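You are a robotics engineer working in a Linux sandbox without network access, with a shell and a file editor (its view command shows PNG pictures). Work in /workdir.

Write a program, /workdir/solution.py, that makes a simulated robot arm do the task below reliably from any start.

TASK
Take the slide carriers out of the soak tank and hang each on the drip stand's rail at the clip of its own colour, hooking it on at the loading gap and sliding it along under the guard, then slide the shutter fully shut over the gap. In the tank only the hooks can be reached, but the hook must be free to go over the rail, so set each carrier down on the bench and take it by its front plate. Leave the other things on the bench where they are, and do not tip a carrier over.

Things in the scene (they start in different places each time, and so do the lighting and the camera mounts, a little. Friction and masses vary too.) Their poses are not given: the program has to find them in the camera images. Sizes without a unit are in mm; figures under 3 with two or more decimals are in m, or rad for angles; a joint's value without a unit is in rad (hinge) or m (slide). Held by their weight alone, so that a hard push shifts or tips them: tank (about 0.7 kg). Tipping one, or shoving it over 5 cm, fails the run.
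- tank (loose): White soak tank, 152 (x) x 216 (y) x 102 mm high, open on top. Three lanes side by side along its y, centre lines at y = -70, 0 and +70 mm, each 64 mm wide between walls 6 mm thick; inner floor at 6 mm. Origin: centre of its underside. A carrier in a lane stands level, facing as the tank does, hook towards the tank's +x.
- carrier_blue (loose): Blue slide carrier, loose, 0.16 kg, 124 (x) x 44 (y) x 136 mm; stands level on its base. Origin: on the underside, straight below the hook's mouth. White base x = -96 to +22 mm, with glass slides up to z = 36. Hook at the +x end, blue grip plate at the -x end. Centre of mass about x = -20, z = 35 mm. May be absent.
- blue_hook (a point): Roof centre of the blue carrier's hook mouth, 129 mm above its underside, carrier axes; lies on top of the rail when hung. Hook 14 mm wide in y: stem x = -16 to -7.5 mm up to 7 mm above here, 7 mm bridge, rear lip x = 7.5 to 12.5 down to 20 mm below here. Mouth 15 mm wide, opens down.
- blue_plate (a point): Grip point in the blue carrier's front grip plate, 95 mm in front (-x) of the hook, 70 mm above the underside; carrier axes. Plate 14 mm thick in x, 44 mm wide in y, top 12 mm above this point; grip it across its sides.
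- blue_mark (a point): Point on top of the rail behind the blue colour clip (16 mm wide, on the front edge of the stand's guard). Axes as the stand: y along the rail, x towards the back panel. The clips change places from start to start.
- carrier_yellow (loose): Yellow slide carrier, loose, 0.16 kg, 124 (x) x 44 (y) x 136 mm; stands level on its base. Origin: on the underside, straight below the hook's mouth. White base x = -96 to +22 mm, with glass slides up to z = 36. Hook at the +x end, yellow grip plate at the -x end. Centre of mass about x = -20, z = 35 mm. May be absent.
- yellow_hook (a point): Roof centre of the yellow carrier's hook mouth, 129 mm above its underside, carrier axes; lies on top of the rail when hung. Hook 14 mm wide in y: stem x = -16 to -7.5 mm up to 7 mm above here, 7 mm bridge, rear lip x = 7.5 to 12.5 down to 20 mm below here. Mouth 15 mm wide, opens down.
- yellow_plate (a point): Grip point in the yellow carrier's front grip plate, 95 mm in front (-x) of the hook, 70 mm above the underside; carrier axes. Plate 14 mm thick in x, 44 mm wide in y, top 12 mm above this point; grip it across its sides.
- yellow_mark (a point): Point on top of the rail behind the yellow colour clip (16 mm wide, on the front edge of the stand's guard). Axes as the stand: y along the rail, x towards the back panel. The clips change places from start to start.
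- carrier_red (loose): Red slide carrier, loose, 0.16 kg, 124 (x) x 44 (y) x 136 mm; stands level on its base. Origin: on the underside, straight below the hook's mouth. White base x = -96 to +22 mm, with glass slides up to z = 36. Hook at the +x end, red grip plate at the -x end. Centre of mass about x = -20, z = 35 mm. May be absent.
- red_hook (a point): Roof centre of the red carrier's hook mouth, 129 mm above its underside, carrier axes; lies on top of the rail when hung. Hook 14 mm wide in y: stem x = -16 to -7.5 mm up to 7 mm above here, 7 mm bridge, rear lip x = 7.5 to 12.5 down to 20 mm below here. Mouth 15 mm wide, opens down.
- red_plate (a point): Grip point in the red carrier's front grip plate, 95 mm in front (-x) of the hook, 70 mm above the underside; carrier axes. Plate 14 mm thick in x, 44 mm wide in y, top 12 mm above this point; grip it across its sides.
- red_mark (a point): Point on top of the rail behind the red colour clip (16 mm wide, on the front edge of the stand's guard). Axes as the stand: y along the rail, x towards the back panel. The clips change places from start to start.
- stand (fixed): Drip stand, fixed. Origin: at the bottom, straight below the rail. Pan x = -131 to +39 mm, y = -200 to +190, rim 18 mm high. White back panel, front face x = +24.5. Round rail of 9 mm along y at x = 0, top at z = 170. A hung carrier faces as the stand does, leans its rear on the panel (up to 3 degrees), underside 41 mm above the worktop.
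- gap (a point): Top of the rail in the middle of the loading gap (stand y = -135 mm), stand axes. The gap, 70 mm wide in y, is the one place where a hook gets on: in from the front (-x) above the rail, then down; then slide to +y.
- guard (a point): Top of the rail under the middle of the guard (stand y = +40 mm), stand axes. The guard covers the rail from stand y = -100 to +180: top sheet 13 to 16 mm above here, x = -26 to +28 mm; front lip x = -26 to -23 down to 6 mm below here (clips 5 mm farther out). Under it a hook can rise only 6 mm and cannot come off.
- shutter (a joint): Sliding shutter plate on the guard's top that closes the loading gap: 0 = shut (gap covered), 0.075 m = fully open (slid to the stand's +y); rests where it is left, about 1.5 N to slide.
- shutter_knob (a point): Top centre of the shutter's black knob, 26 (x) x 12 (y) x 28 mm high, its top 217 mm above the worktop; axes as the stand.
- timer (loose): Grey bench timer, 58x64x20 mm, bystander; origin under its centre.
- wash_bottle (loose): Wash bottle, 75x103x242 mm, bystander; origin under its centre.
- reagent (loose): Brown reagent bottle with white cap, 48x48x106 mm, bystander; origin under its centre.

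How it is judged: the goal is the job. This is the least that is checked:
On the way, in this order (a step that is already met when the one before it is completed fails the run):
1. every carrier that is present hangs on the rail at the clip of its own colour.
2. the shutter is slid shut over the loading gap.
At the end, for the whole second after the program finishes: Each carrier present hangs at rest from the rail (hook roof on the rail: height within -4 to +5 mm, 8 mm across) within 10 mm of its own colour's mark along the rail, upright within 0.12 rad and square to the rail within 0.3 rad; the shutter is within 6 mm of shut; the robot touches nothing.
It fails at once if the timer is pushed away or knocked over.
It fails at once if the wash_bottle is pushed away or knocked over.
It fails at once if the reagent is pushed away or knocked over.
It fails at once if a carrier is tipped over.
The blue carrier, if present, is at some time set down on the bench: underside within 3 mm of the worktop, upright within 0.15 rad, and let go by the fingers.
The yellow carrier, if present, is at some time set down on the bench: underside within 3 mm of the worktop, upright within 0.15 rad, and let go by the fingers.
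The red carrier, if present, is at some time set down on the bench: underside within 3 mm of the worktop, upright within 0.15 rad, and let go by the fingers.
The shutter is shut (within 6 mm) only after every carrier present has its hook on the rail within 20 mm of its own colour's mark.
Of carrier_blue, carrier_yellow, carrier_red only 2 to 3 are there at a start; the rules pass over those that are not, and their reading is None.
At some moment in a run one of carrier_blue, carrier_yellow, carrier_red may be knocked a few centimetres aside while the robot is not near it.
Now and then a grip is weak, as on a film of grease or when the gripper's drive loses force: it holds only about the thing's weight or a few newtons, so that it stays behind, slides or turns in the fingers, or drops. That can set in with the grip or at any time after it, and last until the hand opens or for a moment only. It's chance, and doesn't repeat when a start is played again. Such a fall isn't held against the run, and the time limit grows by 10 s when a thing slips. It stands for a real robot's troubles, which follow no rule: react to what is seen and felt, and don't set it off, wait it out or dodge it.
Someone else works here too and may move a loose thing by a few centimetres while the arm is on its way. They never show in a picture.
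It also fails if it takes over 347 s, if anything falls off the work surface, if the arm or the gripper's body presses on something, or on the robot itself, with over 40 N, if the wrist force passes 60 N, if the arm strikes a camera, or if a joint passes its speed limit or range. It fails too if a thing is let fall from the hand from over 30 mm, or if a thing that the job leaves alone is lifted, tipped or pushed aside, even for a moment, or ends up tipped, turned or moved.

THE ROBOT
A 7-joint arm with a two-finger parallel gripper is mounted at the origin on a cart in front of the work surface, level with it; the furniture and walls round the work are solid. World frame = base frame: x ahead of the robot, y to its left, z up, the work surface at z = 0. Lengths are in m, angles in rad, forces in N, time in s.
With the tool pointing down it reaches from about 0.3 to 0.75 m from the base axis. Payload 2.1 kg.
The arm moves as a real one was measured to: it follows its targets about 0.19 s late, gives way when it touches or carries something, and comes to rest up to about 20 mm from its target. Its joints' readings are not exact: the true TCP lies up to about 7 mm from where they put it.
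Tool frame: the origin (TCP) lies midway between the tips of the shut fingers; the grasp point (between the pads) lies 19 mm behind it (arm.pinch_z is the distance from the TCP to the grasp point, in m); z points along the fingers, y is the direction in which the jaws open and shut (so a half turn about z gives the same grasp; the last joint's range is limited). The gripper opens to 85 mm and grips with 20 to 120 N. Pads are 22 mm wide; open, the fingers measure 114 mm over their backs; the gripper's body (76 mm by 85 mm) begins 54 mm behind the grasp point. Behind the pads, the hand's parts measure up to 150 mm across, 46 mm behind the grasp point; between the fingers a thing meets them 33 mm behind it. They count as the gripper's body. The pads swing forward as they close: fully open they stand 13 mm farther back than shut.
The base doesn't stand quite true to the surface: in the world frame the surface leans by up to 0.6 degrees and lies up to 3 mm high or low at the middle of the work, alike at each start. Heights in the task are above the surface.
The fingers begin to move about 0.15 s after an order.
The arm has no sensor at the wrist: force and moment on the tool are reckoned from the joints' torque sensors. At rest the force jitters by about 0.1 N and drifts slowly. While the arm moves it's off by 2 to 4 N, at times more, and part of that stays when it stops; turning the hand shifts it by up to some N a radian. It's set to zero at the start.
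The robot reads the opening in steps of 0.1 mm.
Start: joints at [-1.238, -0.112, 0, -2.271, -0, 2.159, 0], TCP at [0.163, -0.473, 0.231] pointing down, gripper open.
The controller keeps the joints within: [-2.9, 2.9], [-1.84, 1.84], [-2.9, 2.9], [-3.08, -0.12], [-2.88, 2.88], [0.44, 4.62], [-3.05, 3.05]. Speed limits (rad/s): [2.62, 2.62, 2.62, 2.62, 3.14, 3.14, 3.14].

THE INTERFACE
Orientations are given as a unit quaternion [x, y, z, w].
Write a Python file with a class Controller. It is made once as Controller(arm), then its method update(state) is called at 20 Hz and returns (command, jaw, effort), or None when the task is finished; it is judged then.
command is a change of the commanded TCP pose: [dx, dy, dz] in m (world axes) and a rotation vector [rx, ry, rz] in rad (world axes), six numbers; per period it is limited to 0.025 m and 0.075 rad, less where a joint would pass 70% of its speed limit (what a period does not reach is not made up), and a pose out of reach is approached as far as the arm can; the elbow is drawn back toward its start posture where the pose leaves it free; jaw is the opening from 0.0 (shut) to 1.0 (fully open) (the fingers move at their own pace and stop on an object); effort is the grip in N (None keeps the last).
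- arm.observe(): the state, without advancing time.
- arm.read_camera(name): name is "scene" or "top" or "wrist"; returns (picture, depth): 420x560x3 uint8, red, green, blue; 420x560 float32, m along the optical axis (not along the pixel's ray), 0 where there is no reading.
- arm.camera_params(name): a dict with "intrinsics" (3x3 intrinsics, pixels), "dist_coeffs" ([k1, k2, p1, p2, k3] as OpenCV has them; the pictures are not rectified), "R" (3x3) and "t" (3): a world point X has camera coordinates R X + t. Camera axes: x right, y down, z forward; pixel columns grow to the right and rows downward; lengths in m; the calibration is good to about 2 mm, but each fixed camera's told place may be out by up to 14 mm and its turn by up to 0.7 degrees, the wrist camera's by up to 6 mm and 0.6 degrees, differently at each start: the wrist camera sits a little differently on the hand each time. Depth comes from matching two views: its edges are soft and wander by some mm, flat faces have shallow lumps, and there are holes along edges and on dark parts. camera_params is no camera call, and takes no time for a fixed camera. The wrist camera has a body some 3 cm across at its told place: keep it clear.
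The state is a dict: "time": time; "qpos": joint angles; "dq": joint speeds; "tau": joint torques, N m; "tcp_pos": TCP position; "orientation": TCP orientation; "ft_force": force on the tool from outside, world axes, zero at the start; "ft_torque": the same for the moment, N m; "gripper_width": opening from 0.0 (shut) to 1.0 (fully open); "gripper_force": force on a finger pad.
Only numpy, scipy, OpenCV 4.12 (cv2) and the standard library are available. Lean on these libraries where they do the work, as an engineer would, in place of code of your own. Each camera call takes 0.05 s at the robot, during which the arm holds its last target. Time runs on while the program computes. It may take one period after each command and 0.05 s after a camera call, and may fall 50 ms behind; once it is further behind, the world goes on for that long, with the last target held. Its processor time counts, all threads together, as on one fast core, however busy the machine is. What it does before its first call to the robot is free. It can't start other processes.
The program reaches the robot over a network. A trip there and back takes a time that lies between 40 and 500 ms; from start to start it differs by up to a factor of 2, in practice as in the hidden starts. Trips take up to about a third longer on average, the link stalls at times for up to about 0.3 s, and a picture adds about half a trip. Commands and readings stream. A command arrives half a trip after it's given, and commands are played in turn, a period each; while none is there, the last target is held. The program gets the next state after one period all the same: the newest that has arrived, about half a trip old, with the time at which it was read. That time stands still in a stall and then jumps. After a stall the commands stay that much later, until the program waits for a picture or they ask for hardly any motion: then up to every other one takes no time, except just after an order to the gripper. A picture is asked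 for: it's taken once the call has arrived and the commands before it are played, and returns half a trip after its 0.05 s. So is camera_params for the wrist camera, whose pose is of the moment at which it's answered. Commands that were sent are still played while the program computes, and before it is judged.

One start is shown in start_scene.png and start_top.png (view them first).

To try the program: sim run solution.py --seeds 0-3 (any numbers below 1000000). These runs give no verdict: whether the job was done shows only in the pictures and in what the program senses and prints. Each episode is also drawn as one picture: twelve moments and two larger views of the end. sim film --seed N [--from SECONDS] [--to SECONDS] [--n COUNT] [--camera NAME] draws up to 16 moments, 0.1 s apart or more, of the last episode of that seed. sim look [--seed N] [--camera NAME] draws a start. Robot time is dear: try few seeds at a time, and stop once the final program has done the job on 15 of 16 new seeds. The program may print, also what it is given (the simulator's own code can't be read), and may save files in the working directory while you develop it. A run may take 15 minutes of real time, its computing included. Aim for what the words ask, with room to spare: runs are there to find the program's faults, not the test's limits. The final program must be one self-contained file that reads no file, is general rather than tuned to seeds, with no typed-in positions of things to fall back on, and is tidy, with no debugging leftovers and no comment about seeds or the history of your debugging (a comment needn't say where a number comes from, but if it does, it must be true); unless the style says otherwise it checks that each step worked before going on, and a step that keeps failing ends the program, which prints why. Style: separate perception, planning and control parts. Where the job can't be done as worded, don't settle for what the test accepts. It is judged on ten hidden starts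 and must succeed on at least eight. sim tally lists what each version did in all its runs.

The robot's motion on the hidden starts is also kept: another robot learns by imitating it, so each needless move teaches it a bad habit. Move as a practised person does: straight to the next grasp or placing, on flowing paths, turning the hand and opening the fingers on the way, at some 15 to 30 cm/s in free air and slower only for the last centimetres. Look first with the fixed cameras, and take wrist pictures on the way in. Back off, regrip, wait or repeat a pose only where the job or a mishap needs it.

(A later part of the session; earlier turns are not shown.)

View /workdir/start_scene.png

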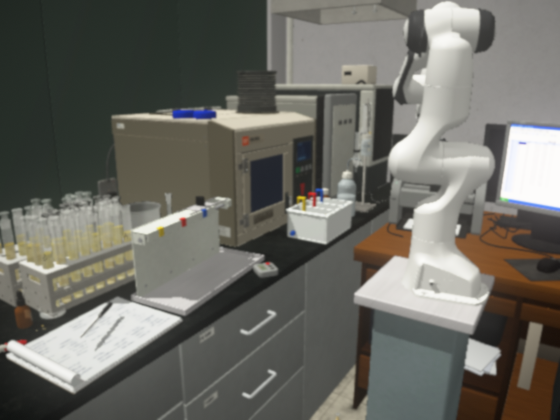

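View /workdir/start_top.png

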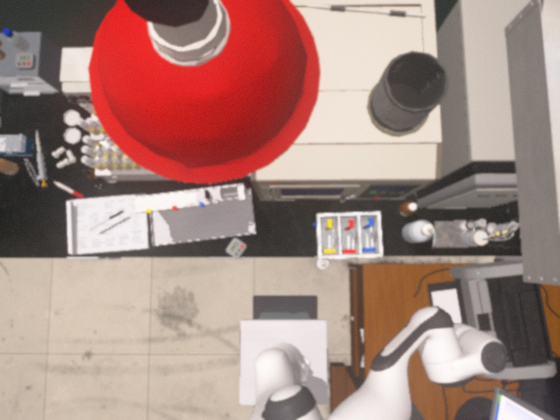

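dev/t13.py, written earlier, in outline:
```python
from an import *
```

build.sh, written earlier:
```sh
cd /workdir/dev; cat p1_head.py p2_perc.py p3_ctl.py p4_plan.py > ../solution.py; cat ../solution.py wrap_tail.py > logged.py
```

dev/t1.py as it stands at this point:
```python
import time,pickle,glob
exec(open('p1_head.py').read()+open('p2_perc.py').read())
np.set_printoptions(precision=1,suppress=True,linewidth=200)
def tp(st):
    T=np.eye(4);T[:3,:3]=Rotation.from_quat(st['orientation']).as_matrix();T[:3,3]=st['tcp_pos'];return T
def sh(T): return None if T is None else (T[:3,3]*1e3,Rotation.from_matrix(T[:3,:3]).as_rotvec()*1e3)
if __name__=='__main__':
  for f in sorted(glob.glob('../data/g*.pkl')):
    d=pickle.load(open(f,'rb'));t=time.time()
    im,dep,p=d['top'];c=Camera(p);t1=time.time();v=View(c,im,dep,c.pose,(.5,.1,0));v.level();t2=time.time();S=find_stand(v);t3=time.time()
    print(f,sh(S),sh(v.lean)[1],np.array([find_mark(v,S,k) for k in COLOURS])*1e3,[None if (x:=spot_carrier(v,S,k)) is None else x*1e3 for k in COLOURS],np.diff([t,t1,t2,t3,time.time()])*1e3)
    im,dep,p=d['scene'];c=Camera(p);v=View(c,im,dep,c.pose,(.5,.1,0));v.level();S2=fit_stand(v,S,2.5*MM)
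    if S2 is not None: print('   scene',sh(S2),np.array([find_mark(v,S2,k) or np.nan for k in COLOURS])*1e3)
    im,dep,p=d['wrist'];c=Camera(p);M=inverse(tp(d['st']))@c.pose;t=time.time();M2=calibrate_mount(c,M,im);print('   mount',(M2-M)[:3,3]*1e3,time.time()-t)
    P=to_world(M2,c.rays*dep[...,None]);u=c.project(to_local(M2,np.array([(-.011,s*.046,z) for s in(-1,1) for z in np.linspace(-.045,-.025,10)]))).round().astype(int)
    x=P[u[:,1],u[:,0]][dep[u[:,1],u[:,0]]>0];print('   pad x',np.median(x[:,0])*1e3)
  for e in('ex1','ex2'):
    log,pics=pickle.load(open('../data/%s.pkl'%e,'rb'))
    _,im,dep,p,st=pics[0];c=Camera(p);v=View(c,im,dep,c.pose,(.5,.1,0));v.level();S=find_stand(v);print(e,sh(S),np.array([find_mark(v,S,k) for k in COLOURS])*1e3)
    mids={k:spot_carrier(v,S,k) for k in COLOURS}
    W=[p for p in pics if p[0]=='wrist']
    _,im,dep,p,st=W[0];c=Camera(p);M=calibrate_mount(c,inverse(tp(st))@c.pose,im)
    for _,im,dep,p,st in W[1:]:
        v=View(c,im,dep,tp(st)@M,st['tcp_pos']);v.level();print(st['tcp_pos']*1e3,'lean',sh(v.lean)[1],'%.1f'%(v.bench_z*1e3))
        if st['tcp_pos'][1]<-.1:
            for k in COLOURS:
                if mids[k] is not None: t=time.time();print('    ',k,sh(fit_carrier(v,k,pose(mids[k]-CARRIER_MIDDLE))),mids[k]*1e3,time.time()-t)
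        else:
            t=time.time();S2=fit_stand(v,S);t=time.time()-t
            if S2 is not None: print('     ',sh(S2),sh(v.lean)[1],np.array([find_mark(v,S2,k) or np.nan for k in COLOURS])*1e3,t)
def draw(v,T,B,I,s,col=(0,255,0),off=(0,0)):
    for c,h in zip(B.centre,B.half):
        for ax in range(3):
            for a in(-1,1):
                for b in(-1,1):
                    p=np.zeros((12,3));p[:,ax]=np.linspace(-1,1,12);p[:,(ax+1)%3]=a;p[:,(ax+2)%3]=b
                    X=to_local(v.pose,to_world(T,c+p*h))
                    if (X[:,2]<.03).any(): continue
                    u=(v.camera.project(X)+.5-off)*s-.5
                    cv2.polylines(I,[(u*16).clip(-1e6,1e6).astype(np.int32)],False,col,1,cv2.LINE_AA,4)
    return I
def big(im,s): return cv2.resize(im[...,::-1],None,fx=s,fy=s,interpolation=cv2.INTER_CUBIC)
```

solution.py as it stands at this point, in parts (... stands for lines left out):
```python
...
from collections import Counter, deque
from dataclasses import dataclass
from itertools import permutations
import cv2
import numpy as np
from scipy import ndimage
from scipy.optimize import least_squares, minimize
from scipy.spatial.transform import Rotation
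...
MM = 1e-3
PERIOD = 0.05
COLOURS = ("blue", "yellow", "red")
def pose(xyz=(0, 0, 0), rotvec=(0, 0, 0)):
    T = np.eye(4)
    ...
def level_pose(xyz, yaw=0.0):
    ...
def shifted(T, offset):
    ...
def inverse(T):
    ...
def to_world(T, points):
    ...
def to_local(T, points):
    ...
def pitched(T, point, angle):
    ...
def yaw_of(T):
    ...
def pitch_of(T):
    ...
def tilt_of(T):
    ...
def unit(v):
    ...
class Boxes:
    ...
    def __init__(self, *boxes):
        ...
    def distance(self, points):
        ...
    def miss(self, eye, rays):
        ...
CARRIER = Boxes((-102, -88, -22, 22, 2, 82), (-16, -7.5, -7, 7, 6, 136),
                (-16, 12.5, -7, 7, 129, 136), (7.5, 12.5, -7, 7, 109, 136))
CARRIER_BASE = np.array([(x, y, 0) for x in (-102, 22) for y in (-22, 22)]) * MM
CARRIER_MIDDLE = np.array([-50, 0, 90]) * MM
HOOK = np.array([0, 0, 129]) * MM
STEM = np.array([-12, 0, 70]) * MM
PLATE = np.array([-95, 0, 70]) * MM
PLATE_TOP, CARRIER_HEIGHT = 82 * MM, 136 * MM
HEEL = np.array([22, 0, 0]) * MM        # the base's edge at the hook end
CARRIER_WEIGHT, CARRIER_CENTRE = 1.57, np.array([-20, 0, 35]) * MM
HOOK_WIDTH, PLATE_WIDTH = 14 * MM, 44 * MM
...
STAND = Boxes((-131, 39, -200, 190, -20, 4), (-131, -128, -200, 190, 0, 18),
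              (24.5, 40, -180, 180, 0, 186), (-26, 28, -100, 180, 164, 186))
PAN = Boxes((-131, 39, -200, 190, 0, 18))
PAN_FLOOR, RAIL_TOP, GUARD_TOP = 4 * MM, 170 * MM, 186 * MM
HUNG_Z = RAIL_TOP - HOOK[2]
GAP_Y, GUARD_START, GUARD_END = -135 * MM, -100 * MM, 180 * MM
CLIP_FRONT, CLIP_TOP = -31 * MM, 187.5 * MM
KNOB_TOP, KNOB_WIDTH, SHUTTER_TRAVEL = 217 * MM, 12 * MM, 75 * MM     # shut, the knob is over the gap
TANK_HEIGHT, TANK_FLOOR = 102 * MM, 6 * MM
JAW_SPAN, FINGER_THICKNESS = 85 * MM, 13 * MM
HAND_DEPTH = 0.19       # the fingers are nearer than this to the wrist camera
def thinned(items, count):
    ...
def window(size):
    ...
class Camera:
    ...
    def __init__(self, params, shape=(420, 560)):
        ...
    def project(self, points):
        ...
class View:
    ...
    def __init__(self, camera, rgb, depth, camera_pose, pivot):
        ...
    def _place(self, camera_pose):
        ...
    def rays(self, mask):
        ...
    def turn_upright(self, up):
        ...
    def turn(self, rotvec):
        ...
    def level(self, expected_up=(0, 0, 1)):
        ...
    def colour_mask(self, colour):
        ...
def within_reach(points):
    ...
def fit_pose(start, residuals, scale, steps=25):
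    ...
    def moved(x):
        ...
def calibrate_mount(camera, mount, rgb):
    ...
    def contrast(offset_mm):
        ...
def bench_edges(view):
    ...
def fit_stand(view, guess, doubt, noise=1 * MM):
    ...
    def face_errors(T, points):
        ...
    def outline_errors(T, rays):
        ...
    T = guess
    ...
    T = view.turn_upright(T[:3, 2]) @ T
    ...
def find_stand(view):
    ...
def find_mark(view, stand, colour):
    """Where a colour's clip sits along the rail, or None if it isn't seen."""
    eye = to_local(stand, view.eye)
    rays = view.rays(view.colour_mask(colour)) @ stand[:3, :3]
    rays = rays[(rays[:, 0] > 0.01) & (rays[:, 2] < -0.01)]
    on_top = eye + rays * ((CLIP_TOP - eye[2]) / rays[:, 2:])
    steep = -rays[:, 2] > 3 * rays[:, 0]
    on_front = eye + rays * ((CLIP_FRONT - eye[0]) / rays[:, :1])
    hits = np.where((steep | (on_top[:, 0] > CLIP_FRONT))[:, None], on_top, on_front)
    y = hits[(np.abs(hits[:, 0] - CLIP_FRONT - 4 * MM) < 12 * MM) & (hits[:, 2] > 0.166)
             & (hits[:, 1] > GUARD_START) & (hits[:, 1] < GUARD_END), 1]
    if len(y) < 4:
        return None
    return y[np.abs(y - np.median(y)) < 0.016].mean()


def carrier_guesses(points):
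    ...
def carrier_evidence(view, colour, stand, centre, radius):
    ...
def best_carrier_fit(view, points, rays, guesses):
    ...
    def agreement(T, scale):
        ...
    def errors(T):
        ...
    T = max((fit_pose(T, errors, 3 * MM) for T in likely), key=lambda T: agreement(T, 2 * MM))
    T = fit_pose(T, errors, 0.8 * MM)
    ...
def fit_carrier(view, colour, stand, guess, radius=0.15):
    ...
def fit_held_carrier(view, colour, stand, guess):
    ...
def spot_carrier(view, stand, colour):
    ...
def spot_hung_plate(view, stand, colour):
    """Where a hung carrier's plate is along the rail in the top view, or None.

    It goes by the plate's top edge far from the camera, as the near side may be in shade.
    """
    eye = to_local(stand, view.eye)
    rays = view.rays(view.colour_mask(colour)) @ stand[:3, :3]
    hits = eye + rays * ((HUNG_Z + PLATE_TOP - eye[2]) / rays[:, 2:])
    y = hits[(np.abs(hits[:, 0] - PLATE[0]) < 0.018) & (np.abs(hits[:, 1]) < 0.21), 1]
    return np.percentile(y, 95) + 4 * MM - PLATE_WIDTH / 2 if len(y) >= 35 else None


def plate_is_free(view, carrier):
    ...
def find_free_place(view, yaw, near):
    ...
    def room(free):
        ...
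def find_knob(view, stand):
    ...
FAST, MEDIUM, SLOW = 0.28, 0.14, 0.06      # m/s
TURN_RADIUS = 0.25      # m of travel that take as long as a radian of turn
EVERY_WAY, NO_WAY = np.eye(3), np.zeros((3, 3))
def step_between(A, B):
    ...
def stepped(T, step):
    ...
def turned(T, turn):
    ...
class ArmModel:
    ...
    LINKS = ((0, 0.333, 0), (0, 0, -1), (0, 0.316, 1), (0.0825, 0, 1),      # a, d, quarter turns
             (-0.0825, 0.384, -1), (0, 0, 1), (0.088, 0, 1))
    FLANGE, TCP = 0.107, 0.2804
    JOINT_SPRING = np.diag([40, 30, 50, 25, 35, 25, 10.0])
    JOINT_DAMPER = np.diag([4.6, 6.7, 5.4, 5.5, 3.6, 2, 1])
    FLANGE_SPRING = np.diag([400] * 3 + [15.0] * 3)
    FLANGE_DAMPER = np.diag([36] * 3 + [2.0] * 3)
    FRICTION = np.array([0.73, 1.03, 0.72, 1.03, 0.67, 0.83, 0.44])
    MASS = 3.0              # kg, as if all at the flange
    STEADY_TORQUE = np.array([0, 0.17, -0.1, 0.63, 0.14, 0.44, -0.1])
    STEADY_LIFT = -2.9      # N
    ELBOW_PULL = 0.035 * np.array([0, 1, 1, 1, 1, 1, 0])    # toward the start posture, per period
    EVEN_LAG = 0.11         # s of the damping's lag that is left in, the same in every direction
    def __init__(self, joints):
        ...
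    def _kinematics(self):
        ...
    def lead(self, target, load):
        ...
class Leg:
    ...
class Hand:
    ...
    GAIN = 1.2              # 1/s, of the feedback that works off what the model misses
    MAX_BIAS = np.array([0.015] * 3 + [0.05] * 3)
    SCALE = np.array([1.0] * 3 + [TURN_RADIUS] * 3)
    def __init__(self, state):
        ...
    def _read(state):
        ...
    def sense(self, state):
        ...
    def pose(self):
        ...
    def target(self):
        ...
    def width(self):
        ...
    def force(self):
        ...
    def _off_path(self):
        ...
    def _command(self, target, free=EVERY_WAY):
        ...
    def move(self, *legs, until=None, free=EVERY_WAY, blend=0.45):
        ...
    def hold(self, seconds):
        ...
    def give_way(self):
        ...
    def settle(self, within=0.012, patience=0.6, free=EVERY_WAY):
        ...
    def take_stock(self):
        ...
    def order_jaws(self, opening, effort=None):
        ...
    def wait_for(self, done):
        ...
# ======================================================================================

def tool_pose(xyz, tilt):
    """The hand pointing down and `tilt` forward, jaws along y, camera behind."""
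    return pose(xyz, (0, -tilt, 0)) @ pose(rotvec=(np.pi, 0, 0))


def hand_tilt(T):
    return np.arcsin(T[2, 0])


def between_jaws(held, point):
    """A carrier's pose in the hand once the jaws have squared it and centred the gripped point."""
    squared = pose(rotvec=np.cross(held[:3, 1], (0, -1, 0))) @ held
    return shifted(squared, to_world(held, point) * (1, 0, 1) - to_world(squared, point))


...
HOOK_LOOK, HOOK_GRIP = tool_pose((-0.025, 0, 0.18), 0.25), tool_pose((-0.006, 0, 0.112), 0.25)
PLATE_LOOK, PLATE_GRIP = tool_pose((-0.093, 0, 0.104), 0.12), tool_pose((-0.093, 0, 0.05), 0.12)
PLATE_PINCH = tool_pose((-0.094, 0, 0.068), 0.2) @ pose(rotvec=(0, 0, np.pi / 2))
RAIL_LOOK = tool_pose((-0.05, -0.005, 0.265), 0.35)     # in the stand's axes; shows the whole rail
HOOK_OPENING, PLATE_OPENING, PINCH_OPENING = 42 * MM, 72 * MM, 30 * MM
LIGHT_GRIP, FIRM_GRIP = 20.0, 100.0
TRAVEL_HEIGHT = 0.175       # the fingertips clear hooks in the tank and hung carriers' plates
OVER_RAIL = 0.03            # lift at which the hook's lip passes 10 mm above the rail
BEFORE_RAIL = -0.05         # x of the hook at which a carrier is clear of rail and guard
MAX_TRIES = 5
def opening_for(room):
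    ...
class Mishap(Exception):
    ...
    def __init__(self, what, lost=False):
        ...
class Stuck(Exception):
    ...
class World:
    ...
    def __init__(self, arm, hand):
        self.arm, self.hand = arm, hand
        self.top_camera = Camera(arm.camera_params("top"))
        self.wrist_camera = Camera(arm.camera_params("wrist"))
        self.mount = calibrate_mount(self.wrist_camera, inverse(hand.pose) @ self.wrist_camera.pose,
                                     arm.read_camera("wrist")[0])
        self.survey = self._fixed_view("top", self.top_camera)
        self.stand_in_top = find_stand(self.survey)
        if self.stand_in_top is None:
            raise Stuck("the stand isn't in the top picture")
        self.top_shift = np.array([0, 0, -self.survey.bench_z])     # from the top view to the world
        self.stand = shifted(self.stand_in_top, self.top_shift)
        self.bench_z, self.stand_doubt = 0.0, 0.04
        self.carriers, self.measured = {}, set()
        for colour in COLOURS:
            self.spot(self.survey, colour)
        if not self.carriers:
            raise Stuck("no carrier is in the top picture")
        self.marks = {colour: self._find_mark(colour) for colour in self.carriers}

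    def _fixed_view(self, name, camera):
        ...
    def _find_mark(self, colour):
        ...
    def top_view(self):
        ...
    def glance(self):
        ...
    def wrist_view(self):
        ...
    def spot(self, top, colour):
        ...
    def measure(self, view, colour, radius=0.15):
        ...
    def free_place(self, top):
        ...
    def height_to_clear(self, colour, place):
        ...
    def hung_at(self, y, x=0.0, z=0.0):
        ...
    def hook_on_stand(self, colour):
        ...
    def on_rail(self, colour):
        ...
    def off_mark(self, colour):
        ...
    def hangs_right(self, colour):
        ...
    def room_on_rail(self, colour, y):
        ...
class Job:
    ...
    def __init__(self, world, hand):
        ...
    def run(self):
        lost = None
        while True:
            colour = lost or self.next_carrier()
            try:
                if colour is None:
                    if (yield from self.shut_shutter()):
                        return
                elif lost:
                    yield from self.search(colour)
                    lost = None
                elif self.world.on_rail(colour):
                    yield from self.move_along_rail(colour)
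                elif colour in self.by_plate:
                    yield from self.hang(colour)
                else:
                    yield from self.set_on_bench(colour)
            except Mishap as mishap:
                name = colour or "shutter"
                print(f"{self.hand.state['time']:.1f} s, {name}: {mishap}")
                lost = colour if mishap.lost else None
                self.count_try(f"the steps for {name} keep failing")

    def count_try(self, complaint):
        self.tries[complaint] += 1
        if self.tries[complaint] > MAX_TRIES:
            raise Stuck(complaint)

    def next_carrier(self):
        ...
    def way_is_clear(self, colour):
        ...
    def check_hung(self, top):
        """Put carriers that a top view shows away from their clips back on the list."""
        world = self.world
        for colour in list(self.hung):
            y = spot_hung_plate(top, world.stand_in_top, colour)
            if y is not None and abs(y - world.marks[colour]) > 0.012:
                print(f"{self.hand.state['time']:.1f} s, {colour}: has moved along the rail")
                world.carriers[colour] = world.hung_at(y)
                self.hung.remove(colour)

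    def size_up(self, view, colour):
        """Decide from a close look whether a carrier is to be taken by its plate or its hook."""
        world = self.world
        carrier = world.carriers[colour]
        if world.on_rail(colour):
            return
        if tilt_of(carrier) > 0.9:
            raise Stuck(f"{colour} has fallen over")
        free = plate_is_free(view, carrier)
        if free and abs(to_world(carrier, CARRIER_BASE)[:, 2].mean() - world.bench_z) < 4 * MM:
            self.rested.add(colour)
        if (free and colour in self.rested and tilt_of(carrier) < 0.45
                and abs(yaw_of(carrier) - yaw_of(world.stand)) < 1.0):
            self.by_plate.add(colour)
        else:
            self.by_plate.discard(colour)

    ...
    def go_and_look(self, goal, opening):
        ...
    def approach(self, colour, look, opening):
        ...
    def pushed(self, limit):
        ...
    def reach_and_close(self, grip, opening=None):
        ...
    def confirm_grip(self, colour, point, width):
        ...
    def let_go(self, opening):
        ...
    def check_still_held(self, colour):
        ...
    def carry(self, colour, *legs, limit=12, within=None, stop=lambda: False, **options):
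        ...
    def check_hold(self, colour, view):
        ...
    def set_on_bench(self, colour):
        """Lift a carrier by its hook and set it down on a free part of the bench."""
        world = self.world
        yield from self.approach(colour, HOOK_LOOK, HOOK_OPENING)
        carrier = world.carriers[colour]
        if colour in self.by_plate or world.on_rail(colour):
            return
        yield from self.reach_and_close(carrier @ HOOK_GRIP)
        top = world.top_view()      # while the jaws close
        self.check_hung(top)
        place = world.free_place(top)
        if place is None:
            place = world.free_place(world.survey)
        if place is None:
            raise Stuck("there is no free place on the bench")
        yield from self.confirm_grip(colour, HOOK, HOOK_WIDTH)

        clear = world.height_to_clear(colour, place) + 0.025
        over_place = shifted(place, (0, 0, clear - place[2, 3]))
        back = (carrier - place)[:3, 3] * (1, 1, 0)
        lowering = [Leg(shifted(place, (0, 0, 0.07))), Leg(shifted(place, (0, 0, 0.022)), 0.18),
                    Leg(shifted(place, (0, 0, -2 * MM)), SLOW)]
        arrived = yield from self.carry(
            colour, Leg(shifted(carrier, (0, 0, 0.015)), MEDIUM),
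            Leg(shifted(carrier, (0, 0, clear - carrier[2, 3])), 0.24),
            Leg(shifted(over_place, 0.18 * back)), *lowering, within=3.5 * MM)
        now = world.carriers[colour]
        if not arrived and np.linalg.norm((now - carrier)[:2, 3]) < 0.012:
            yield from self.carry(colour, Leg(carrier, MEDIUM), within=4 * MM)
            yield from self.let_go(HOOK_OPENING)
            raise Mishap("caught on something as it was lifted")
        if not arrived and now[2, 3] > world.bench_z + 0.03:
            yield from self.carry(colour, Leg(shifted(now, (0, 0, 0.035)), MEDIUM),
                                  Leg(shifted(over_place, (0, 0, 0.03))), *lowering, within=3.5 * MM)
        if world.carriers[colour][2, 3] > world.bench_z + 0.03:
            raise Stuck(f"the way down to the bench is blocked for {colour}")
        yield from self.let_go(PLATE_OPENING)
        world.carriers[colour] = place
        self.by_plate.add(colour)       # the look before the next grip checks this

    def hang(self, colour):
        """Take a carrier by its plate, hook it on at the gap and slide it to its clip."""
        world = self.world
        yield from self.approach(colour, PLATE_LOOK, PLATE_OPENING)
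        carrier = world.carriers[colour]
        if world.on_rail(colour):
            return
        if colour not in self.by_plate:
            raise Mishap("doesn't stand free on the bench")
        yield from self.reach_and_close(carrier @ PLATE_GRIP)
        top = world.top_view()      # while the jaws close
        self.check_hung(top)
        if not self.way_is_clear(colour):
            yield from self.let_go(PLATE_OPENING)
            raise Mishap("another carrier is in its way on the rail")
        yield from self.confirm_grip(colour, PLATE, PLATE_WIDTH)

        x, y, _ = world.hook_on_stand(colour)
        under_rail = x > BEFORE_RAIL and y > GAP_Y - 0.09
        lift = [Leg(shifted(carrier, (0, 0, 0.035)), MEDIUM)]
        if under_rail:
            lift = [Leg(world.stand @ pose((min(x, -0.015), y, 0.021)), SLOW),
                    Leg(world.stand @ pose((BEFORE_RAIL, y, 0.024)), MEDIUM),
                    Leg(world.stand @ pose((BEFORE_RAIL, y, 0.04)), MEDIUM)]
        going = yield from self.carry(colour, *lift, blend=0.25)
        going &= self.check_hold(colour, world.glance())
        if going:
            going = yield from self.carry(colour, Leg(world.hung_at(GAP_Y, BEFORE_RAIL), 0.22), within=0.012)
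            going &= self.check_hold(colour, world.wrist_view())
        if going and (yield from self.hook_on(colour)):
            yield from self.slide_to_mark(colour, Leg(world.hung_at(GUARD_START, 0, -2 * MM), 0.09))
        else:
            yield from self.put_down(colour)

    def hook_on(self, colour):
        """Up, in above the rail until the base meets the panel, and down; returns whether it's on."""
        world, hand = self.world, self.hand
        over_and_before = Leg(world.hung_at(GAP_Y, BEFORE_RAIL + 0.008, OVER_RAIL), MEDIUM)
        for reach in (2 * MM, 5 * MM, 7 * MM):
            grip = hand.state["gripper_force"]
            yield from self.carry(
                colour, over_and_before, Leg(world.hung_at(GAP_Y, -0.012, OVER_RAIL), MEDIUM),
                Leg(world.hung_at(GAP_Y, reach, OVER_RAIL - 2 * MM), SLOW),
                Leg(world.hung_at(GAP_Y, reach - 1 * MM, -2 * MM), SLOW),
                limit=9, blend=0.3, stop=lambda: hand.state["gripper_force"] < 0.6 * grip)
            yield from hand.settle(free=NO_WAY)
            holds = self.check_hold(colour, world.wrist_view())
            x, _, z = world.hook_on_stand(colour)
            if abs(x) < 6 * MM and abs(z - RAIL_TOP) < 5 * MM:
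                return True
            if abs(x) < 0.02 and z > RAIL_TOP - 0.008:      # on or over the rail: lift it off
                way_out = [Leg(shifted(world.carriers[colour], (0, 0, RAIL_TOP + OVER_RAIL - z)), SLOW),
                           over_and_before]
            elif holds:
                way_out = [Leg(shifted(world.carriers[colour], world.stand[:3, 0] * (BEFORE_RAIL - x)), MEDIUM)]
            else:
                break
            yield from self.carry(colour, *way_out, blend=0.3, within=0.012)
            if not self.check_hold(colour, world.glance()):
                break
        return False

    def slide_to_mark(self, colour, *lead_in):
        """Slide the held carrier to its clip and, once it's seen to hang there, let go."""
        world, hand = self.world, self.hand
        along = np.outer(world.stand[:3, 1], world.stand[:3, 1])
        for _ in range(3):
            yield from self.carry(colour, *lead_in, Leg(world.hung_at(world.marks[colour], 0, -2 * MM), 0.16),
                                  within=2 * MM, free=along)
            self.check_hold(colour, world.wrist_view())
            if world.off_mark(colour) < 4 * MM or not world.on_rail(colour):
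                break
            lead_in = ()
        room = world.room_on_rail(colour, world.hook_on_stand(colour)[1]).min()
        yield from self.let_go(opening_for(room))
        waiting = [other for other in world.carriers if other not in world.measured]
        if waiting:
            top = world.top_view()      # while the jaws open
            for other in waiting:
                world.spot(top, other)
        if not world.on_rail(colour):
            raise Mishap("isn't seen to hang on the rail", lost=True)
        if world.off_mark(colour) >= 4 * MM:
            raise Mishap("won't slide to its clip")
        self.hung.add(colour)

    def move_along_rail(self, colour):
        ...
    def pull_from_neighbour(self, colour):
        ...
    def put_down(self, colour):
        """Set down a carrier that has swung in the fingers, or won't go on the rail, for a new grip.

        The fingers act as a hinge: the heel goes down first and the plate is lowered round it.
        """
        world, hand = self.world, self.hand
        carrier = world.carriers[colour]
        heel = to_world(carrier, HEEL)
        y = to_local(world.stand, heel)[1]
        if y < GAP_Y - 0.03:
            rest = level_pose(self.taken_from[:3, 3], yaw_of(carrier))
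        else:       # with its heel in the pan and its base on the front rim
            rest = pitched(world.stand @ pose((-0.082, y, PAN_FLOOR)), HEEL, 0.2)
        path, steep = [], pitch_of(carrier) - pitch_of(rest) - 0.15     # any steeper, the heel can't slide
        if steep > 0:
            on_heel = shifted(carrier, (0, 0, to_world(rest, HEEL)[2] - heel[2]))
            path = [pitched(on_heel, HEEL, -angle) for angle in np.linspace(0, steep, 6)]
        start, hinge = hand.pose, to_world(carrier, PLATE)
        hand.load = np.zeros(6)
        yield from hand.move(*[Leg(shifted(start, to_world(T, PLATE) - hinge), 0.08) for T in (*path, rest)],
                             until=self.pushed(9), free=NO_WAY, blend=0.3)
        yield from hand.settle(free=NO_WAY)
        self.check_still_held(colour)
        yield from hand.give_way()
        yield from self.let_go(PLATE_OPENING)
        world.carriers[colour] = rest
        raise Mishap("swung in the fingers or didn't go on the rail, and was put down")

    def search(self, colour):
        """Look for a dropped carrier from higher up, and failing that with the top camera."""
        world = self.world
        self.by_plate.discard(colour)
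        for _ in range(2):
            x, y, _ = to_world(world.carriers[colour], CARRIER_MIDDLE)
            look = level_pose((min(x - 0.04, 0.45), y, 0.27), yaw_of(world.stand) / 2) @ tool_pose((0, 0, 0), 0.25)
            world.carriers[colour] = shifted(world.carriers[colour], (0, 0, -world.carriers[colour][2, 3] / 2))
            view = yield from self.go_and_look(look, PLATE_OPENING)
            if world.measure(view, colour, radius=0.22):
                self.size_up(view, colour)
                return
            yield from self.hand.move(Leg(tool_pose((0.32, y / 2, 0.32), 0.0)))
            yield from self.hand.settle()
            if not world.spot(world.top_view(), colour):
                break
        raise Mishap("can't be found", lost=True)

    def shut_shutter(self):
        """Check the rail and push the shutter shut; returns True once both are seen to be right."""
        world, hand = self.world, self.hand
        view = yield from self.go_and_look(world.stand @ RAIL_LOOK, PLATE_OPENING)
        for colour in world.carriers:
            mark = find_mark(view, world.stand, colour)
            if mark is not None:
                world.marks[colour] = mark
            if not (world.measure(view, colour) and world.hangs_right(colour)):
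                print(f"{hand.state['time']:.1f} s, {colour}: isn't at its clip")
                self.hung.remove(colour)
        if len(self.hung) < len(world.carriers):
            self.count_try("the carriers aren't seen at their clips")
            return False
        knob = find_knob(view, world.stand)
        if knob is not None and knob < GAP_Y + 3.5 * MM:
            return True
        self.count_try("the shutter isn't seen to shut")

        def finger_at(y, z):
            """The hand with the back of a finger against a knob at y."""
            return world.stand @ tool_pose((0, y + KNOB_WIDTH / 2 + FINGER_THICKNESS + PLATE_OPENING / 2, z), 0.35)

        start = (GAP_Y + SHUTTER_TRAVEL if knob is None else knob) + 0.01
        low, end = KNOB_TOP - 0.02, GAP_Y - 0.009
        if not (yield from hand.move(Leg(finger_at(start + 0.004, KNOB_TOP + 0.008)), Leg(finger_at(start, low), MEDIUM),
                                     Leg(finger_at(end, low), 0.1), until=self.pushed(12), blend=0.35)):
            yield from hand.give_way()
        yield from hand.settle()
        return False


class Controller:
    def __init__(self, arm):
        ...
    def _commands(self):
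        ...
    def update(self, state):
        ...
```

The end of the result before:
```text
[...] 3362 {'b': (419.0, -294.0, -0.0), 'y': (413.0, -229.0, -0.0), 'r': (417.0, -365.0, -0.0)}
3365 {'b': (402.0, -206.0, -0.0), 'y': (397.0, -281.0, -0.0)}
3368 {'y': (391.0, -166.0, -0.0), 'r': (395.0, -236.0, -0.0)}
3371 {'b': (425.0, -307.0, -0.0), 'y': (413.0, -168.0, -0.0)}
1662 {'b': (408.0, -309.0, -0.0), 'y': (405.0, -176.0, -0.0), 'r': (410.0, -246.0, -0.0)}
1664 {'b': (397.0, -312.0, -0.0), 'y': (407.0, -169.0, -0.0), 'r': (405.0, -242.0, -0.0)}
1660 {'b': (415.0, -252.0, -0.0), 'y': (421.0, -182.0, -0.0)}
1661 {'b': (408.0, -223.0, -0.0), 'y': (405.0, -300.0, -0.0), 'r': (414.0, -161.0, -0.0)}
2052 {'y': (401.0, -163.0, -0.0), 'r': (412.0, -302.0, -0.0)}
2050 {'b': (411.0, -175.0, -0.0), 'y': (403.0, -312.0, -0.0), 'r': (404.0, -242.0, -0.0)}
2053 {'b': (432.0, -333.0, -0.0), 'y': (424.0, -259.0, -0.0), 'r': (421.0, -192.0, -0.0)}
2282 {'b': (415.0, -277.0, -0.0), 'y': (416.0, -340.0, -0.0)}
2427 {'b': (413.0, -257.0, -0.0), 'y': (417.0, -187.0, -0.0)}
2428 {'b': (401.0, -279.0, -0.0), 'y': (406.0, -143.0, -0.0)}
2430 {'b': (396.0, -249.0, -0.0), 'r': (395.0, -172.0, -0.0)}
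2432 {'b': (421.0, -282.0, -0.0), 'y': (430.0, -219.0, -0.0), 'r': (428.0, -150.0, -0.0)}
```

```bash
cd /workdir/dev; python3 - <<'E'
from t13 import *
o=[]
for n,v,stand in views():
    m=v.colour_mask('red');c,l=cv2.connectedComponents(m.astype(np.uint8));k=np.bincount(l.ravel())[1:].argmax()+1
    eye=to_local(stand,v.eye);r=v.rays(l==k)@stand[:3,:3];h=eye+r*((CLIP_TOP-eye[2])/r[:,2:]);h=h[(h[:,1]>-.1)&(h[:,1]<.18)]
    o.append(round(h[:,0].min()*1e3))
print(sorted(o))
E
grep -n "CARRIER_MIDDLE\|_fixed_view\|wait_for\|GUARD_TOP\|CLIP_TOP\|TANK_FLOOR\|STEM\|CARRIER_BASE\|Counter\|deque\|minimize\|permutations" ../solution.py | wc -l; python3 - <<'E'
import ast,re
s=open('/workdir/solution.py').read();t=ast.parse(s)
names={n.id for n in ast.walk(t) if isinstance(n,ast.Name) and isinstance(n.ctx,ast.Store)}|{n.name for n in ast.walk(t) if isinstance(n,(ast.FunctionDef,ast.ClassDef))}|{n.attr for n in ast.walk(t) if isinstance(n,ast.Attribute) and isinstance(n.ctx,ast.Store)}
print([n for n in names if len(re.findall(r'\b'+n+r'\b',s))<2])
print([(i+1,len(l)) for i,l in enumerate(s.split('\n')) if len(l)>108])
E
```

```text
[-4, 13, 15, 20, 23, 25, 26, 28, 30, 32, 33, 33, 34, 36, 37, 38, 39, 41, 42, 46, 47, 50, 51, 53, 53, 53, 55, 55, 56, 60, 64, 65, 69, 71, 72, 77]
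30
['Controller', 'hand_tilt', 'update']
[(1184, 109), (1211, 112), (1224, 110), (1301, 109), (1316, 115), (1317, 111), (1349, 115), (1353, 121)]
```

```bash
cd /workdir/dev; python3 - <<'E'
s=open('p2_perc.py').read()
s=s.replace('''    eye = to_local(stand, view.eye)
    rays = view.rays(view.colour_mask(colour)) @ stand[:3, :3]
    rays = rays[(rays[:, 0] > 0.01) & (rays[:, 2] < -0.01)]
''','''    eye = to_local(stand, view.eye)
    overhead = cv2.dilate((view.valid & (view.points[..., 2] > 0.35)).astype(np.uint8), window(5)) > 0
    rays = view.rays(view.colour_mask(colour) & ~overhead) @ stand[:3, :3]
    rays = rays[(rays[:, 0] > 0.01) & (rays[:, 2] < -0.01)]
''')
open('p2_perc.py','w').write(s)
s=open('p4_plan.py').read()
s=s.replace('''def hand_tilt(T):
    return np.arcsin(T[2, 0])


''','')
s=s.replace('''        if not self.carriers:
            raise Stuck("no carrier is in the top picture")''','''        if len(self.carriers) < 2:
            raise Stuck("fewer than two carriers are seen in the top picture")''')
open('p4_plan.py','w').write(s)
E
sh build.sh; cd ..; (cat solution.py; cat <<'E'

import pickle,os,time
class Controller:
    def __init__(s,arm): s.arm=arm
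    def update(s,st):
        w=World(s.arm,Hand(st))
        view = w._fixed_view("scene", Camera(s.arm.camera_params("scene")))
        stand = fit_stand(view, w.stand, 0.04, noise=2.5 * MM)
        pickle.dump(dict(rgb=view.rgb,depth=view.depth,cam=s.arm.camera_params('scene'),marks=w.marks,stand=w.stand),open('/workdir/data/sc_%d.pkl'%os.getpid(),'wb'))
        print({c:(round(m*1e3),stand is not None and find_mark(view,stand,c)) for c,m in w.marks.items()})
E
) > dev/survey.py; sim run dev/survey.py --seeds 110-113 | grep -v -e peaks -e printed -e drawn
cd dev; python3 - <<'E'
from t13 import *
o=[]
for n,v,stand in views():
    m=v.colour_mask('red');c,l=cv2.connectedComponents(m.astype(np.uint8));k=np.bincount(l.ravel())[1:].argmax()+1
    over=cv2.dilate((v.valid & (v.points[..., 2] > 0.35)).astype(np.uint8), window(5)) > 0
    o.append((int(((l==k)&~over).sum()),[round(find_mark(v,stand,c)*1e3) for c in COLOURS]))
print(o)
E
```

```text
seed 110: ran (2.11 s, 0.07 s of it while the program computed)
    {'blue': (-48, np.float64(-0.03798629677108128)), 'yellow': (43, np.float64(0.054770064337355484)), 'red': (143, np.float64(0.15203904262589218))}
seed 111: ran (2.25 s, 0.07 s of it while the program computed)
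    {'blue': (-45, np.float64(-0.038323117207285984)), 'yellow': (43, np.float64(0.048785988992282675))}
seed 112: ran (2.21 s, 0.13 s of it while the program computed)
    {'blue': (-54, np.float64(-0.044736377189319304)), 'yellow': (139, np.float64(0.14456069726242624)), 'red': (44, np.float64(0.05182236449828912))}
seed 113: ran (2.08 s, 0.07 s of it while the program computed)
    {'blue': (-52, np.float64(-0.04828094207805794)), 'yellow': (45, np.float64(0.052177392535611426)), 'red': (143, np.float64(0.15129334837008118))}
4 run
[(48, [145, 45, -45]), (20, [45, -46, 137]), (19, [-54, 45, 141]), (20, [-48, 45, 143]), (26, [-44, 141, 49]), (11, [43, 139, -52]), (3, [49, 137, -54]), (32, [-48, 137, 43]), (11, [140, -52, 50]), (21, [-45, 47, 139]), (6, [-49, 43, 142]), (60, [-45, 44, 144]), (17, [-54, 139, 44]), (85, [-52, 45, 143]), (32, [-53, 41, 141]), (19, [-46, 136, 40]), (12, [140, -54, 43]), (20, [143, -54, 41]), (27, [-45, 44, 142]), (35, [-45, 49, 139]), (18, [-46, 47, 141]), (30, [41, -50, 141]), (8, [43, 140, -48]), (8, [-52, 143, 39]), (2, [145, 42, -54]), (21, [146, 45, -49]), (64, [43, -51, 144]), (42, [-48, 49, 140]), (36, [138, 45, -53]), (28, [47, -53, 144]), (51, [49, 140, -47]), (14, [-50, 140, 45]), (19, [143, 43, -49]), (31, [-54, 43, 142]), (29, [48, -47, 136]), (64, [42, 140, -44])]
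```

```bash
cd /workdir/dev; python3 - <<'E'
s=open('p4_plan.py').read()
def rep(a,b):
    global s
    assert s.count(a)==1,a
    s=s.replace(a,b)
rep('''            x, _, z = world.hook_on_stand(colour)
            if abs(x) < 6 * MM and abs(z - RAIL_TOP) < 5 * MM:
                return True
            if abs(x) < 0.02 and z > RAIL_TOP - 0.008:      # on or over the rail: lift it off
                way_out = [Leg(shifted(world.carriers[colour], (0, 0, RAIL_TOP + OVER_RAIL - z)), SLOW),
                           over_and_before]
            elif holds:
                way_out = [Leg(shifted(world.carriers[colour], world.stand[:3, 0] * (BEFORE_RAIL - x)), MEDIUM)]
''','''            if world.on_rail(colour):
                return True
            carrier, (x, _, z) = world.carriers[colour], world.hook_on_stand(colour)
            if abs(x) < 0.02 and z > RAIL_TOP - 0.008:      # on top of the rail or above it
                way_out = [Leg(shifted(carrier, (0, 0, RAIL_TOP + OVER_RAIL - z)), SLOW), over_and_before]
            elif holds:
                way_out = [Leg(shifted(carrier, world.stand[:3, 0] * (BEFORE_RAIL - x)), MEDIUM)]
''')
rep('''            going = yield from self.carry(colour, Leg(world.hung_at(GAP_Y, BEFORE_RAIL), 0.22), within=0.012)
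''','''            before_gap = world.hung_at(GAP_Y, BEFORE_RAIL)
            going = yield from self.carry(colour, Leg(before_gap, 0.22), within=0.012)
''')
rep('''            yield from self.carry(colour, *lead_in, Leg(world.hung_at(world.marks[colour], 0, -2 * MM), 0.16),
                                  within=2 * MM, free=along)
''','''            at_mark = world.hung_at(world.marks[colour], 0, -2 * MM)
            yield from self.carry(colour, *lead_in, Leg(at_mark, 0.16), within=2 * MM, free=along)
''')
rep('''        yield from hand.move(*[Leg(shifted(start, to_world(T, PLATE) - hinge), 0.08) for T in (*path, rest)],
                             until=self.pushed(9), free=NO_WAY, blend=0.3)
''','''        legs = [Leg(shifted(start, to_world(T, PLATE) - hinge), 0.08) for T in (*path, rest)]
        yield from hand.move(*legs, until=self.pushed(9), free=NO_WAY, blend=0.3)
''')
rep('''            look = level_pose((min(x - 0.04, 0.45), y, 0.27), yaw_of(world.stand) / 2) @ tool_pose((0, 0, 0), 0.25)
            world.carriers[colour] = shifted(world.carriers[colour], (0, 0, -world.carriers[colour][2, 3] / 2))
            view = yield from self.go_and_look(look, PLATE_OPENING)
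''','''            over = level_pose((min(x - 0.04, 0.45), y, 0.27), yaw_of(world.stand) / 2)
            world.carriers[colour] = shifted(carrier, (0, 0, -carrier[2, 3] / 2))
            view = yield from self.go_and_look(over @ tool_pose((0, 0, 0), 0.25), PLATE_OPENING)
''')
rep('''            x, y, _ = to_world(world.carriers[colour], CARRIER_MIDDLE)
''','''            carrier = world.carriers[colour]
            x, y, _ = to_world(carrier, CARRIER_MIDDLE)
''')
rep('''            return world.stand @ tool_pose((0, y + KNOB_WIDTH / 2 + FINGER_THICKNESS + PLATE_OPENING / 2, z), 0.35)
''','''            beside = KNOB_WIDTH / 2 + FINGER_THICKNESS + PLATE_OPENING / 2
            return world.stand @ tool_pose((0, y + beside, z), 0.35)
''')
rep('''        if not (yield from hand.move(Leg(finger_at(start + 0.004, KNOB_TOP + 0.008)), Leg(finger_at(start, low), MEDIUM),
                                     Leg(finger_at(end, low), 0.1), until=self.pushed(12), blend=0.35)):
''','''        legs = (Leg(finger_at(start + 0.004, KNOB_TOP + 0.008)), Leg(finger_at(start, low), MEDIUM),
                Leg(finger_at(end, low), 0.1))
        if not (yield from hand.move(*legs, until=self.pushed(12), blend=0.35)):
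''')
rep('''        if knob is not None and knob < GAP_Y + 3.5 * MM:
            return True
''','''        if knob is not None and knob < GAP_Y + 3.5 * MM:
            offsets = ", ".join(f"{colour} {world.off_mark(colour) / MM:.0f}" for colour in world.carriers)
            self.report(f"done; mm from the clips: {offsets}; from shut: {abs(knob - GAP_Y) / MM:.0f}")
            return True
''')
rep('''                print(f"{self.hand.state['time']:.1f} s, {name}: {mishap}")''','''                self.report(f"{name}: {mishap}")''')
rep('''                print(f"{self.hand.state['time']:.1f} s, {colour}: has moved along the rail")''','''                self.report(f"{colour}: has moved along the rail")''')
rep('''                print(f"{hand.state['time']:.1f} s, {colour}: isn't at its clip")''','''                self.report(f"{colour}: isn't at its clip")''')
rep('''    def count_try(self, complaint):''','''    def report(self, text):
        print(f"{self.hand.state['time']:.1f} s, {text}")

    def count_try(self, complaint):''')
open('p4_plan.py','w').write(s)
E
sh build.sh; awk 'length>110{print FILENAME": "FNR}' ../solution.py; sed -n '/# ---- the steps ---/,$p' p4_plan.py
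```

```text
    # ---- the steps --------------------------------------------------------------------

    def set_on_bench(self, colour):
        """Lift a carrier by its hook and set it down on a free part of the bench."""
        world = self.world
        yield from self.approach(colour, HOOK_LOOK, HOOK_OPENING)
        carrier = world.carriers[colour]
        if colour in self.by_plate or world.on_rail(colour):
            return
        yield from self.reach_and_close(carrier @ HOOK_GRIP)
        top = world.top_view()      # while the jaws close
        self.check_hung(top)
        place = world.free_place(top)
        if place is None:
            place = world.free_place(world.survey)
        if place is None:
            raise Stuck("there is no free place on the bench")
        yield from self.confirm_grip(colour, HOOK, HOOK_WIDTH)

        clear = world.height_to_clear(colour, place) + 0.025
        over_place = shifted(place, (0, 0, clear - place[2, 3]))
        back = (carrier - place)[:3, 3] * (1, 1, 0)
        lowering = [Leg(shifted(place, (0, 0, 0.07))), Leg(shifted(place, (0, 0, 0.022)), 0.18),
                    Leg(shifted(place, (0, 0, -2 * MM)), SLOW)]
        arrived = yield from self.carry(
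            colour, Leg(shifted(carrier, (0, 0, 0.015)), MEDIUM),
            Leg(shifted(carrier, (0, 0, clear - carrier[2, 3])), 0.24),
            Leg(shifted(over_place, 0.18 * back)), *lowering, within=3.5 * MM)
        now = world.carriers[colour]
        if not arrived and np.linalg.norm((now - carrier)[:2, 3]) < 0.012:
            yield from self.carry(colour, Leg(carrier, MEDIUM), within=4 * MM)
            yield from self.let_go(HOOK_OPENING)
            raise Mishap("caught on something as it was lifted")
        if not arrived and now[2, 3] > world.bench_z + 0.03:
            yield from self.carry(colour, Leg(shifted(now, (0, 0, 0.035)), MEDIUM),
                                  Leg(shifted(over_place, (0, 0, 0.03))), *lowering, within=3.5 * MM)
        if world.carriers[colour][2, 3] > world.bench_z + 0.03:
            raise Stuck(f"the way down to the bench is blocked for {colour}")
        yield from self.let_go(PLATE_OPENING)
        world.carriers[colour] = place
        self.by_plate.add(colour)       # the look before the next grip checks this

    def hang(self, colour):
        """Take a carrier by its plate, hook it on at the gap and slide it to its clip."""
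        world = self.world
        yield from self.approach(colour, PLATE_LOOK, PLATE_OPENING)
        carrier = world.carriers[colour]
        if world.on_rail(colour):
            return
        if colour not in self.by_plate:
            raise Mishap("doesn't stand free on the bench")
        yield from self.reach_and_close(carrier @ PLATE_GRIP)
        top = world.top_view()      # while the jaws close
        self.check_hung(top)
        if not self.way_is_clear(colour):
            yield from self.let_go(PLATE_OPENING)
            raise Mishap("another carrier is in its way on the rail")
        yield from self.confirm_grip(colour, PLATE, PLATE_WIDTH)

        x, y, _ = world.hook_on_stand(colour)
        under_rail = x > BEFORE_RAIL and y > GAP_Y - 0.09
        lift = [Leg(shifted(carrier, (0, 0, 0.035)), MEDIUM)]
        if under_rail:
            lift = [Leg(world.stand @ pose((min(x, -0.015), y, 0.021)), SLOW),
                    Leg(world.stand @ pose((BEFORE_RAIL, y, 0.024)), MEDIUM),
                    Leg(world.stand @ pose((BEFORE_RAIL, y, 0.04)), MEDIUM)]
        going = yield from self.carry(colour, *lift, blend=0.25)
        going &= self.check_hold(colour, world.glance())
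        if going:
            before_gap = world.hung_at(GAP_Y, BEFORE_RAIL)
            going = yield from self.carry(colour, Leg(before_gap, 0.22), within=0.012)
            going &= self.check_hold(colour, world.wrist_view())
        if going and (yield from self.hook_on(colour)):
            yield from self.slide_to_mark(colour, Leg(world.hung_at(GUARD_START, 0, -2 * MM), 0.09))
        else:
            yield from self.put_down(colour)

    def hook_on(self, colour):
        """Up, in above the rail until the base meets the panel, and down; returns whether it's on."""
        world, hand = self.world, self.hand
        over_and_before = Leg(world.hung_at(GAP_Y, BEFORE_RAIL + 0.008, OVER_RAIL), MEDIUM)
        for reach in (2 * MM, 5 * MM, 7 * MM):
            grip = hand.state["gripper_force"]
            yield from self.carry(
                colour, over_and_before, Leg(world.hung_at(GAP_Y, -0.012, OVER_RAIL), MEDIUM),
                Leg(world.hung_at(GAP_Y, reach, OVER_RAIL - 2 * MM), SLOW),
                Leg(world.hung_at(GAP_Y, reach - 1 * MM, -2 * MM), SLOW),
                limit=9, blend=0.3, stop=lambda: hand.state["gripper_force"] < 0.6 * grip)
            yield from hand.settle(free=NO_WAY)
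            holds = self.check_hold(colour, world.wrist_view())
            if world.on_rail(colour):
                return True
            carrier, (x, _, z) = world.carriers[colour], world.hook_on_stand(colour)
            if abs(x) < 0.02 and z > RAIL_TOP - 0.008:      # on top of the rail or above it
                way_out = [Leg(shifted(carrier, (0, 0, RAIL_TOP + OVER_RAIL - z)), SLOW), over_and_before]
            elif holds:
                way_out = [Leg(shifted(carrier, world.stand[:3, 0] * (BEFORE_RAIL - x)), MEDIUM)]
            else:
                break
            yield from self.carry(colour, *way_out, blend=0.3, within=0.012)
            if not self.check_hold(colour, world.glance()):
                break
        return False

    def slide_to_mark(self, colour, *lead_in):
        """Slide the held carrier to its clip and, once it's seen to hang there, let go."""
        world, hand = self.world, self.hand
        along = np.outer(world.stand[:3, 1], world.stand[:3, 1])
        for _ in range(3):
            at_mark = world.hung_at(world.marks[colour], 0, -2 * MM)
            yield from self.carry(colour, *lead_in, Leg(at_mark, 0.16), within=2 * MM, free=along)
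            self.check_hold(colour, world.wrist_view())
            if world.off_mark(colour) < 4 * MM or not world.on_rail(colour):
                break
            lead_in = ()
        room = world.room_on_rail(colour, world.hook_on_stand(colour)[1]).min()
        yield from self.let_go(opening_for(room))
        waiting = [other for other in world.carriers if other not in world.measured]
        if waiting:
            top = world.top_view()      # while the jaws open
            for other in waiting:
                world.spot(top, other)
        if not world.on_rail(colour):
            raise Mishap("isn't seen to hang on the rail", lost=True)
        if world.off_mark(colour) >= 4 * MM:
            raise Mishap("won't slide to its clip")
        self.hung.add(colour)

    def move_along_rail(self, colour):
        """Bring a carrier that hangs in the wrong place back to its clip."""
        world = self.world
        view = yield from self.approach(colour, PLATE_LOOK, PLATE_OPENING)
        if not world.on_rail(colour):
            return
        if world.hangs_right(colour):
            self.hung.add(colour)
            return
        self.count_try(f"{colour} won't stay at its clip")
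        for other in list(self.hung):       # it may have shoved a neighbour along
            if world.room_on_rail(other, world.hook_on_stand(other)[1]).min() < 0.03:
                if world.measure(view, other) and not world.hangs_right(other):
                    self.hung.remove(other)
        room = world.room_on_rail(colour, world.hook_on_stand(colour)[1]).min()
        if room < FINGER_THICKNESS + 0.009:
            yield from self.pull_from_neighbour(colour)
            return
        yield from self.reach_and_close(world.carriers[colour] @ PLATE_GRIP, opening_for(room))
        yield from self.confirm_grip(colour, PLATE, PLATE_WIDTH)
        yield from self.slide_to_mark(colour)

    def pull_from_neighbour(self, colour):
        """Slide a carrier with no room for a finger beside it, gripping its plate front and back."""
        world, hand = self.world, self.hand
        grip = world.carriers[colour] @ PLATE_PINCH
        yield from hand.move(Leg(shifted(grip, (-0.008, 0, 0.06)), opening=PINCH_OPENING))
        yield from self.reach_and_close(grip)
        yield from hand.wait_for(lambda: hand.width < PINCH_OPENING - 8 * MM and hand.jaws_at_rest)
        way = world.stand[:3, 1] * (world.marks[colour] - world.hook_on_stand(colour)[1])
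        if not (yield from hand.move(Leg(shifted(grip, way), SLOW), until=self.pushed(10), free=NO_WAY)):
            yield from hand.give_way()
        yield from hand.settle(free=NO_WAY)
        yield from self.let_go(PINCH_OPENING)
        world.carriers[colour] = shifted(world.carriers[colour], (hand.pose - grip)[:3, 3])
        yield from hand.move(Leg(shifted(hand.target, (0, 0, 0.02)), MEDIUM),
                             Leg(shifted(hand.target, (-0.008, 0, 0.06))),
                             Leg(shifted(world.carriers[colour] @ PLATE_LOOK, (0, 0, 0.015))))

    def put_down(self, colour):
        """Set down a carrier that has swung in the fingers, or won't go on the rail, for a new grip.

        The fingers act as a hinge: the heel goes down first and the plate is lowered round it.
        """
        world, hand = self.world, self.hand
        carrier = world.carriers[colour]
        heel = to_world(carrier, HEEL)
        y = to_local(world.stand, heel)[1]
        if y < GAP_Y - 0.03:
            rest = level_pose(self.taken_from[:3, 3], yaw_of(carrier))
        else:       # with its heel in the pan and its base on the front rim
            rest = pitched(world.stand @ pose((-0.082, y, PAN_FLOOR)), HEEL, 0.2)
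        path, steep = [], pitch_of(carrier) - pitch_of(rest) - 0.15     # any steeper, the heel can't slide
        if steep > 0:
            on_heel = shifted(carrier, (0, 0, to_world(rest, HEEL)[2] - heel[2]))
            path = [pitched(on_heel, HEEL, -angle) for angle in np.linspace(0, steep, 6)]
        start, hinge = hand.pose, to_world(carrier, PLATE)
        hand.load = np.zeros(6)
        legs = [Leg(shifted(start, to_world(T, PLATE) - hinge), 0.08) for T in (*path, rest)]
        yield from hand.move(*legs, until=self.pushed(9), free=NO_WAY, blend=0.3)
        yield from hand.settle(free=NO_WAY)
        self.check_still_held(colour)
        yield from hand.give_way()
        yield from self.let_go(PLATE_OPENING)
        world.carriers[colour] = rest
        raise Mishap("swung in the fingers or didn't go on the rail, and was put down")

    def search(self, colour):
        """Look for a dropped carrier from higher up, and failing that with the top camera."""
        world = self.world
        self.by_plate.discard(colour)
        for _ in range(2):
            carrier = world.carriers[colour]
            x, y, _ = to_world(carrier, CARRIER_MIDDLE)
            over = level_pose((min(x - 0.04, 0.45), y, 0.27), yaw_of(world.stand) / 2)
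            world.carriers[colour] = shifted(carrier, (0, 0, -carrier[2, 3] / 2))
            view = yield from self.go_and_look(over @ tool_pose((0, 0, 0), 0.25), PLATE_OPENING)
            if world.measure(view, colour, radius=0.22):
                self.size_up(view, colour)
                return
            yield from self.hand.move(Leg(tool_pose((0.32, y / 2, 0.32), 0.0)))
            yield from self.hand.settle()
            if not world.spot(world.top_view(), colour):
                break
        raise Mishap("can't be found", lost=True)

    def shut_shutter(self):
        """Check the rail and push the shutter shut; returns True once both are seen to be right."""
        world, hand = self.world, self.hand
        view = yield from self.go_and_look(world.stand @ RAIL_LOOK, PLATE_OPENING)
        for colour in world.carriers:
            mark = find_mark(view, world.stand, colour)
            if mark is not None:
                world.marks[colour] = mark
            if not (world.measure(view, colour) and world.hangs_right(colour)):
                self.report(f"{colour}: isn't at its clip")
                self.hung.remove(colour)
        if len(self.hung) < len(world.carriers):
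            self.count_try("the carriers aren't seen at their clips")
            return False
        knob = find_knob(view, world.stand)
        if knob is not None and knob < GAP_Y + 3.5 * MM:
            offsets = ", ".join(f"{colour} {world.off_mark(colour) / MM:.0f}" for colour in world.carriers)
            self.report(f"done; mm from the clips: {offsets}; from shut: {abs(knob - GAP_Y) / MM:.0f}")
            return True
        self.count_try("the shutter isn't seen to shut")

        def finger_at(y, z):
            """The hand with the back of a finger against a knob at y."""
            beside = KNOB_WIDTH / 2 + FINGER_THICKNESS + PLATE_OPENING / 2
            return world.stand @ tool_pose((0, y + beside, z), 0.35)

        start = (GAP_Y + SHUTTER_TRAVEL if knob is None else knob) + 0.01
        low, end = KNOB_TOP - 0.02, GAP_Y - 0.009
        legs = (Leg(finger_at(start + 0.004, KNOB_TOP + 0.008)), Leg(finger_at(start, low), MEDIUM),
                Leg(finger_at(end, low), 0.1))
        if not (yield from hand.move(*legs, until=self.pushed(12), blend=0.35)):
            yield from hand.give_way()
        yield from hand.settle()
        return False


class Controller:
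    def __init__(self, arm):
        self.arm = arm
        self.hand = None
        self.commands = self._commands()

    def _commands(self):
        try:
            yield from Job(World(self.arm, self.hand), self.hand).run()
        except Stuck as reason:
            print(f"Stopped: {reason}")

    def update(self, state):
        if self.hand is None:
            self.hand = Hand(state)
        self.hand.sense(state)
        return next(self.commands, None)
```

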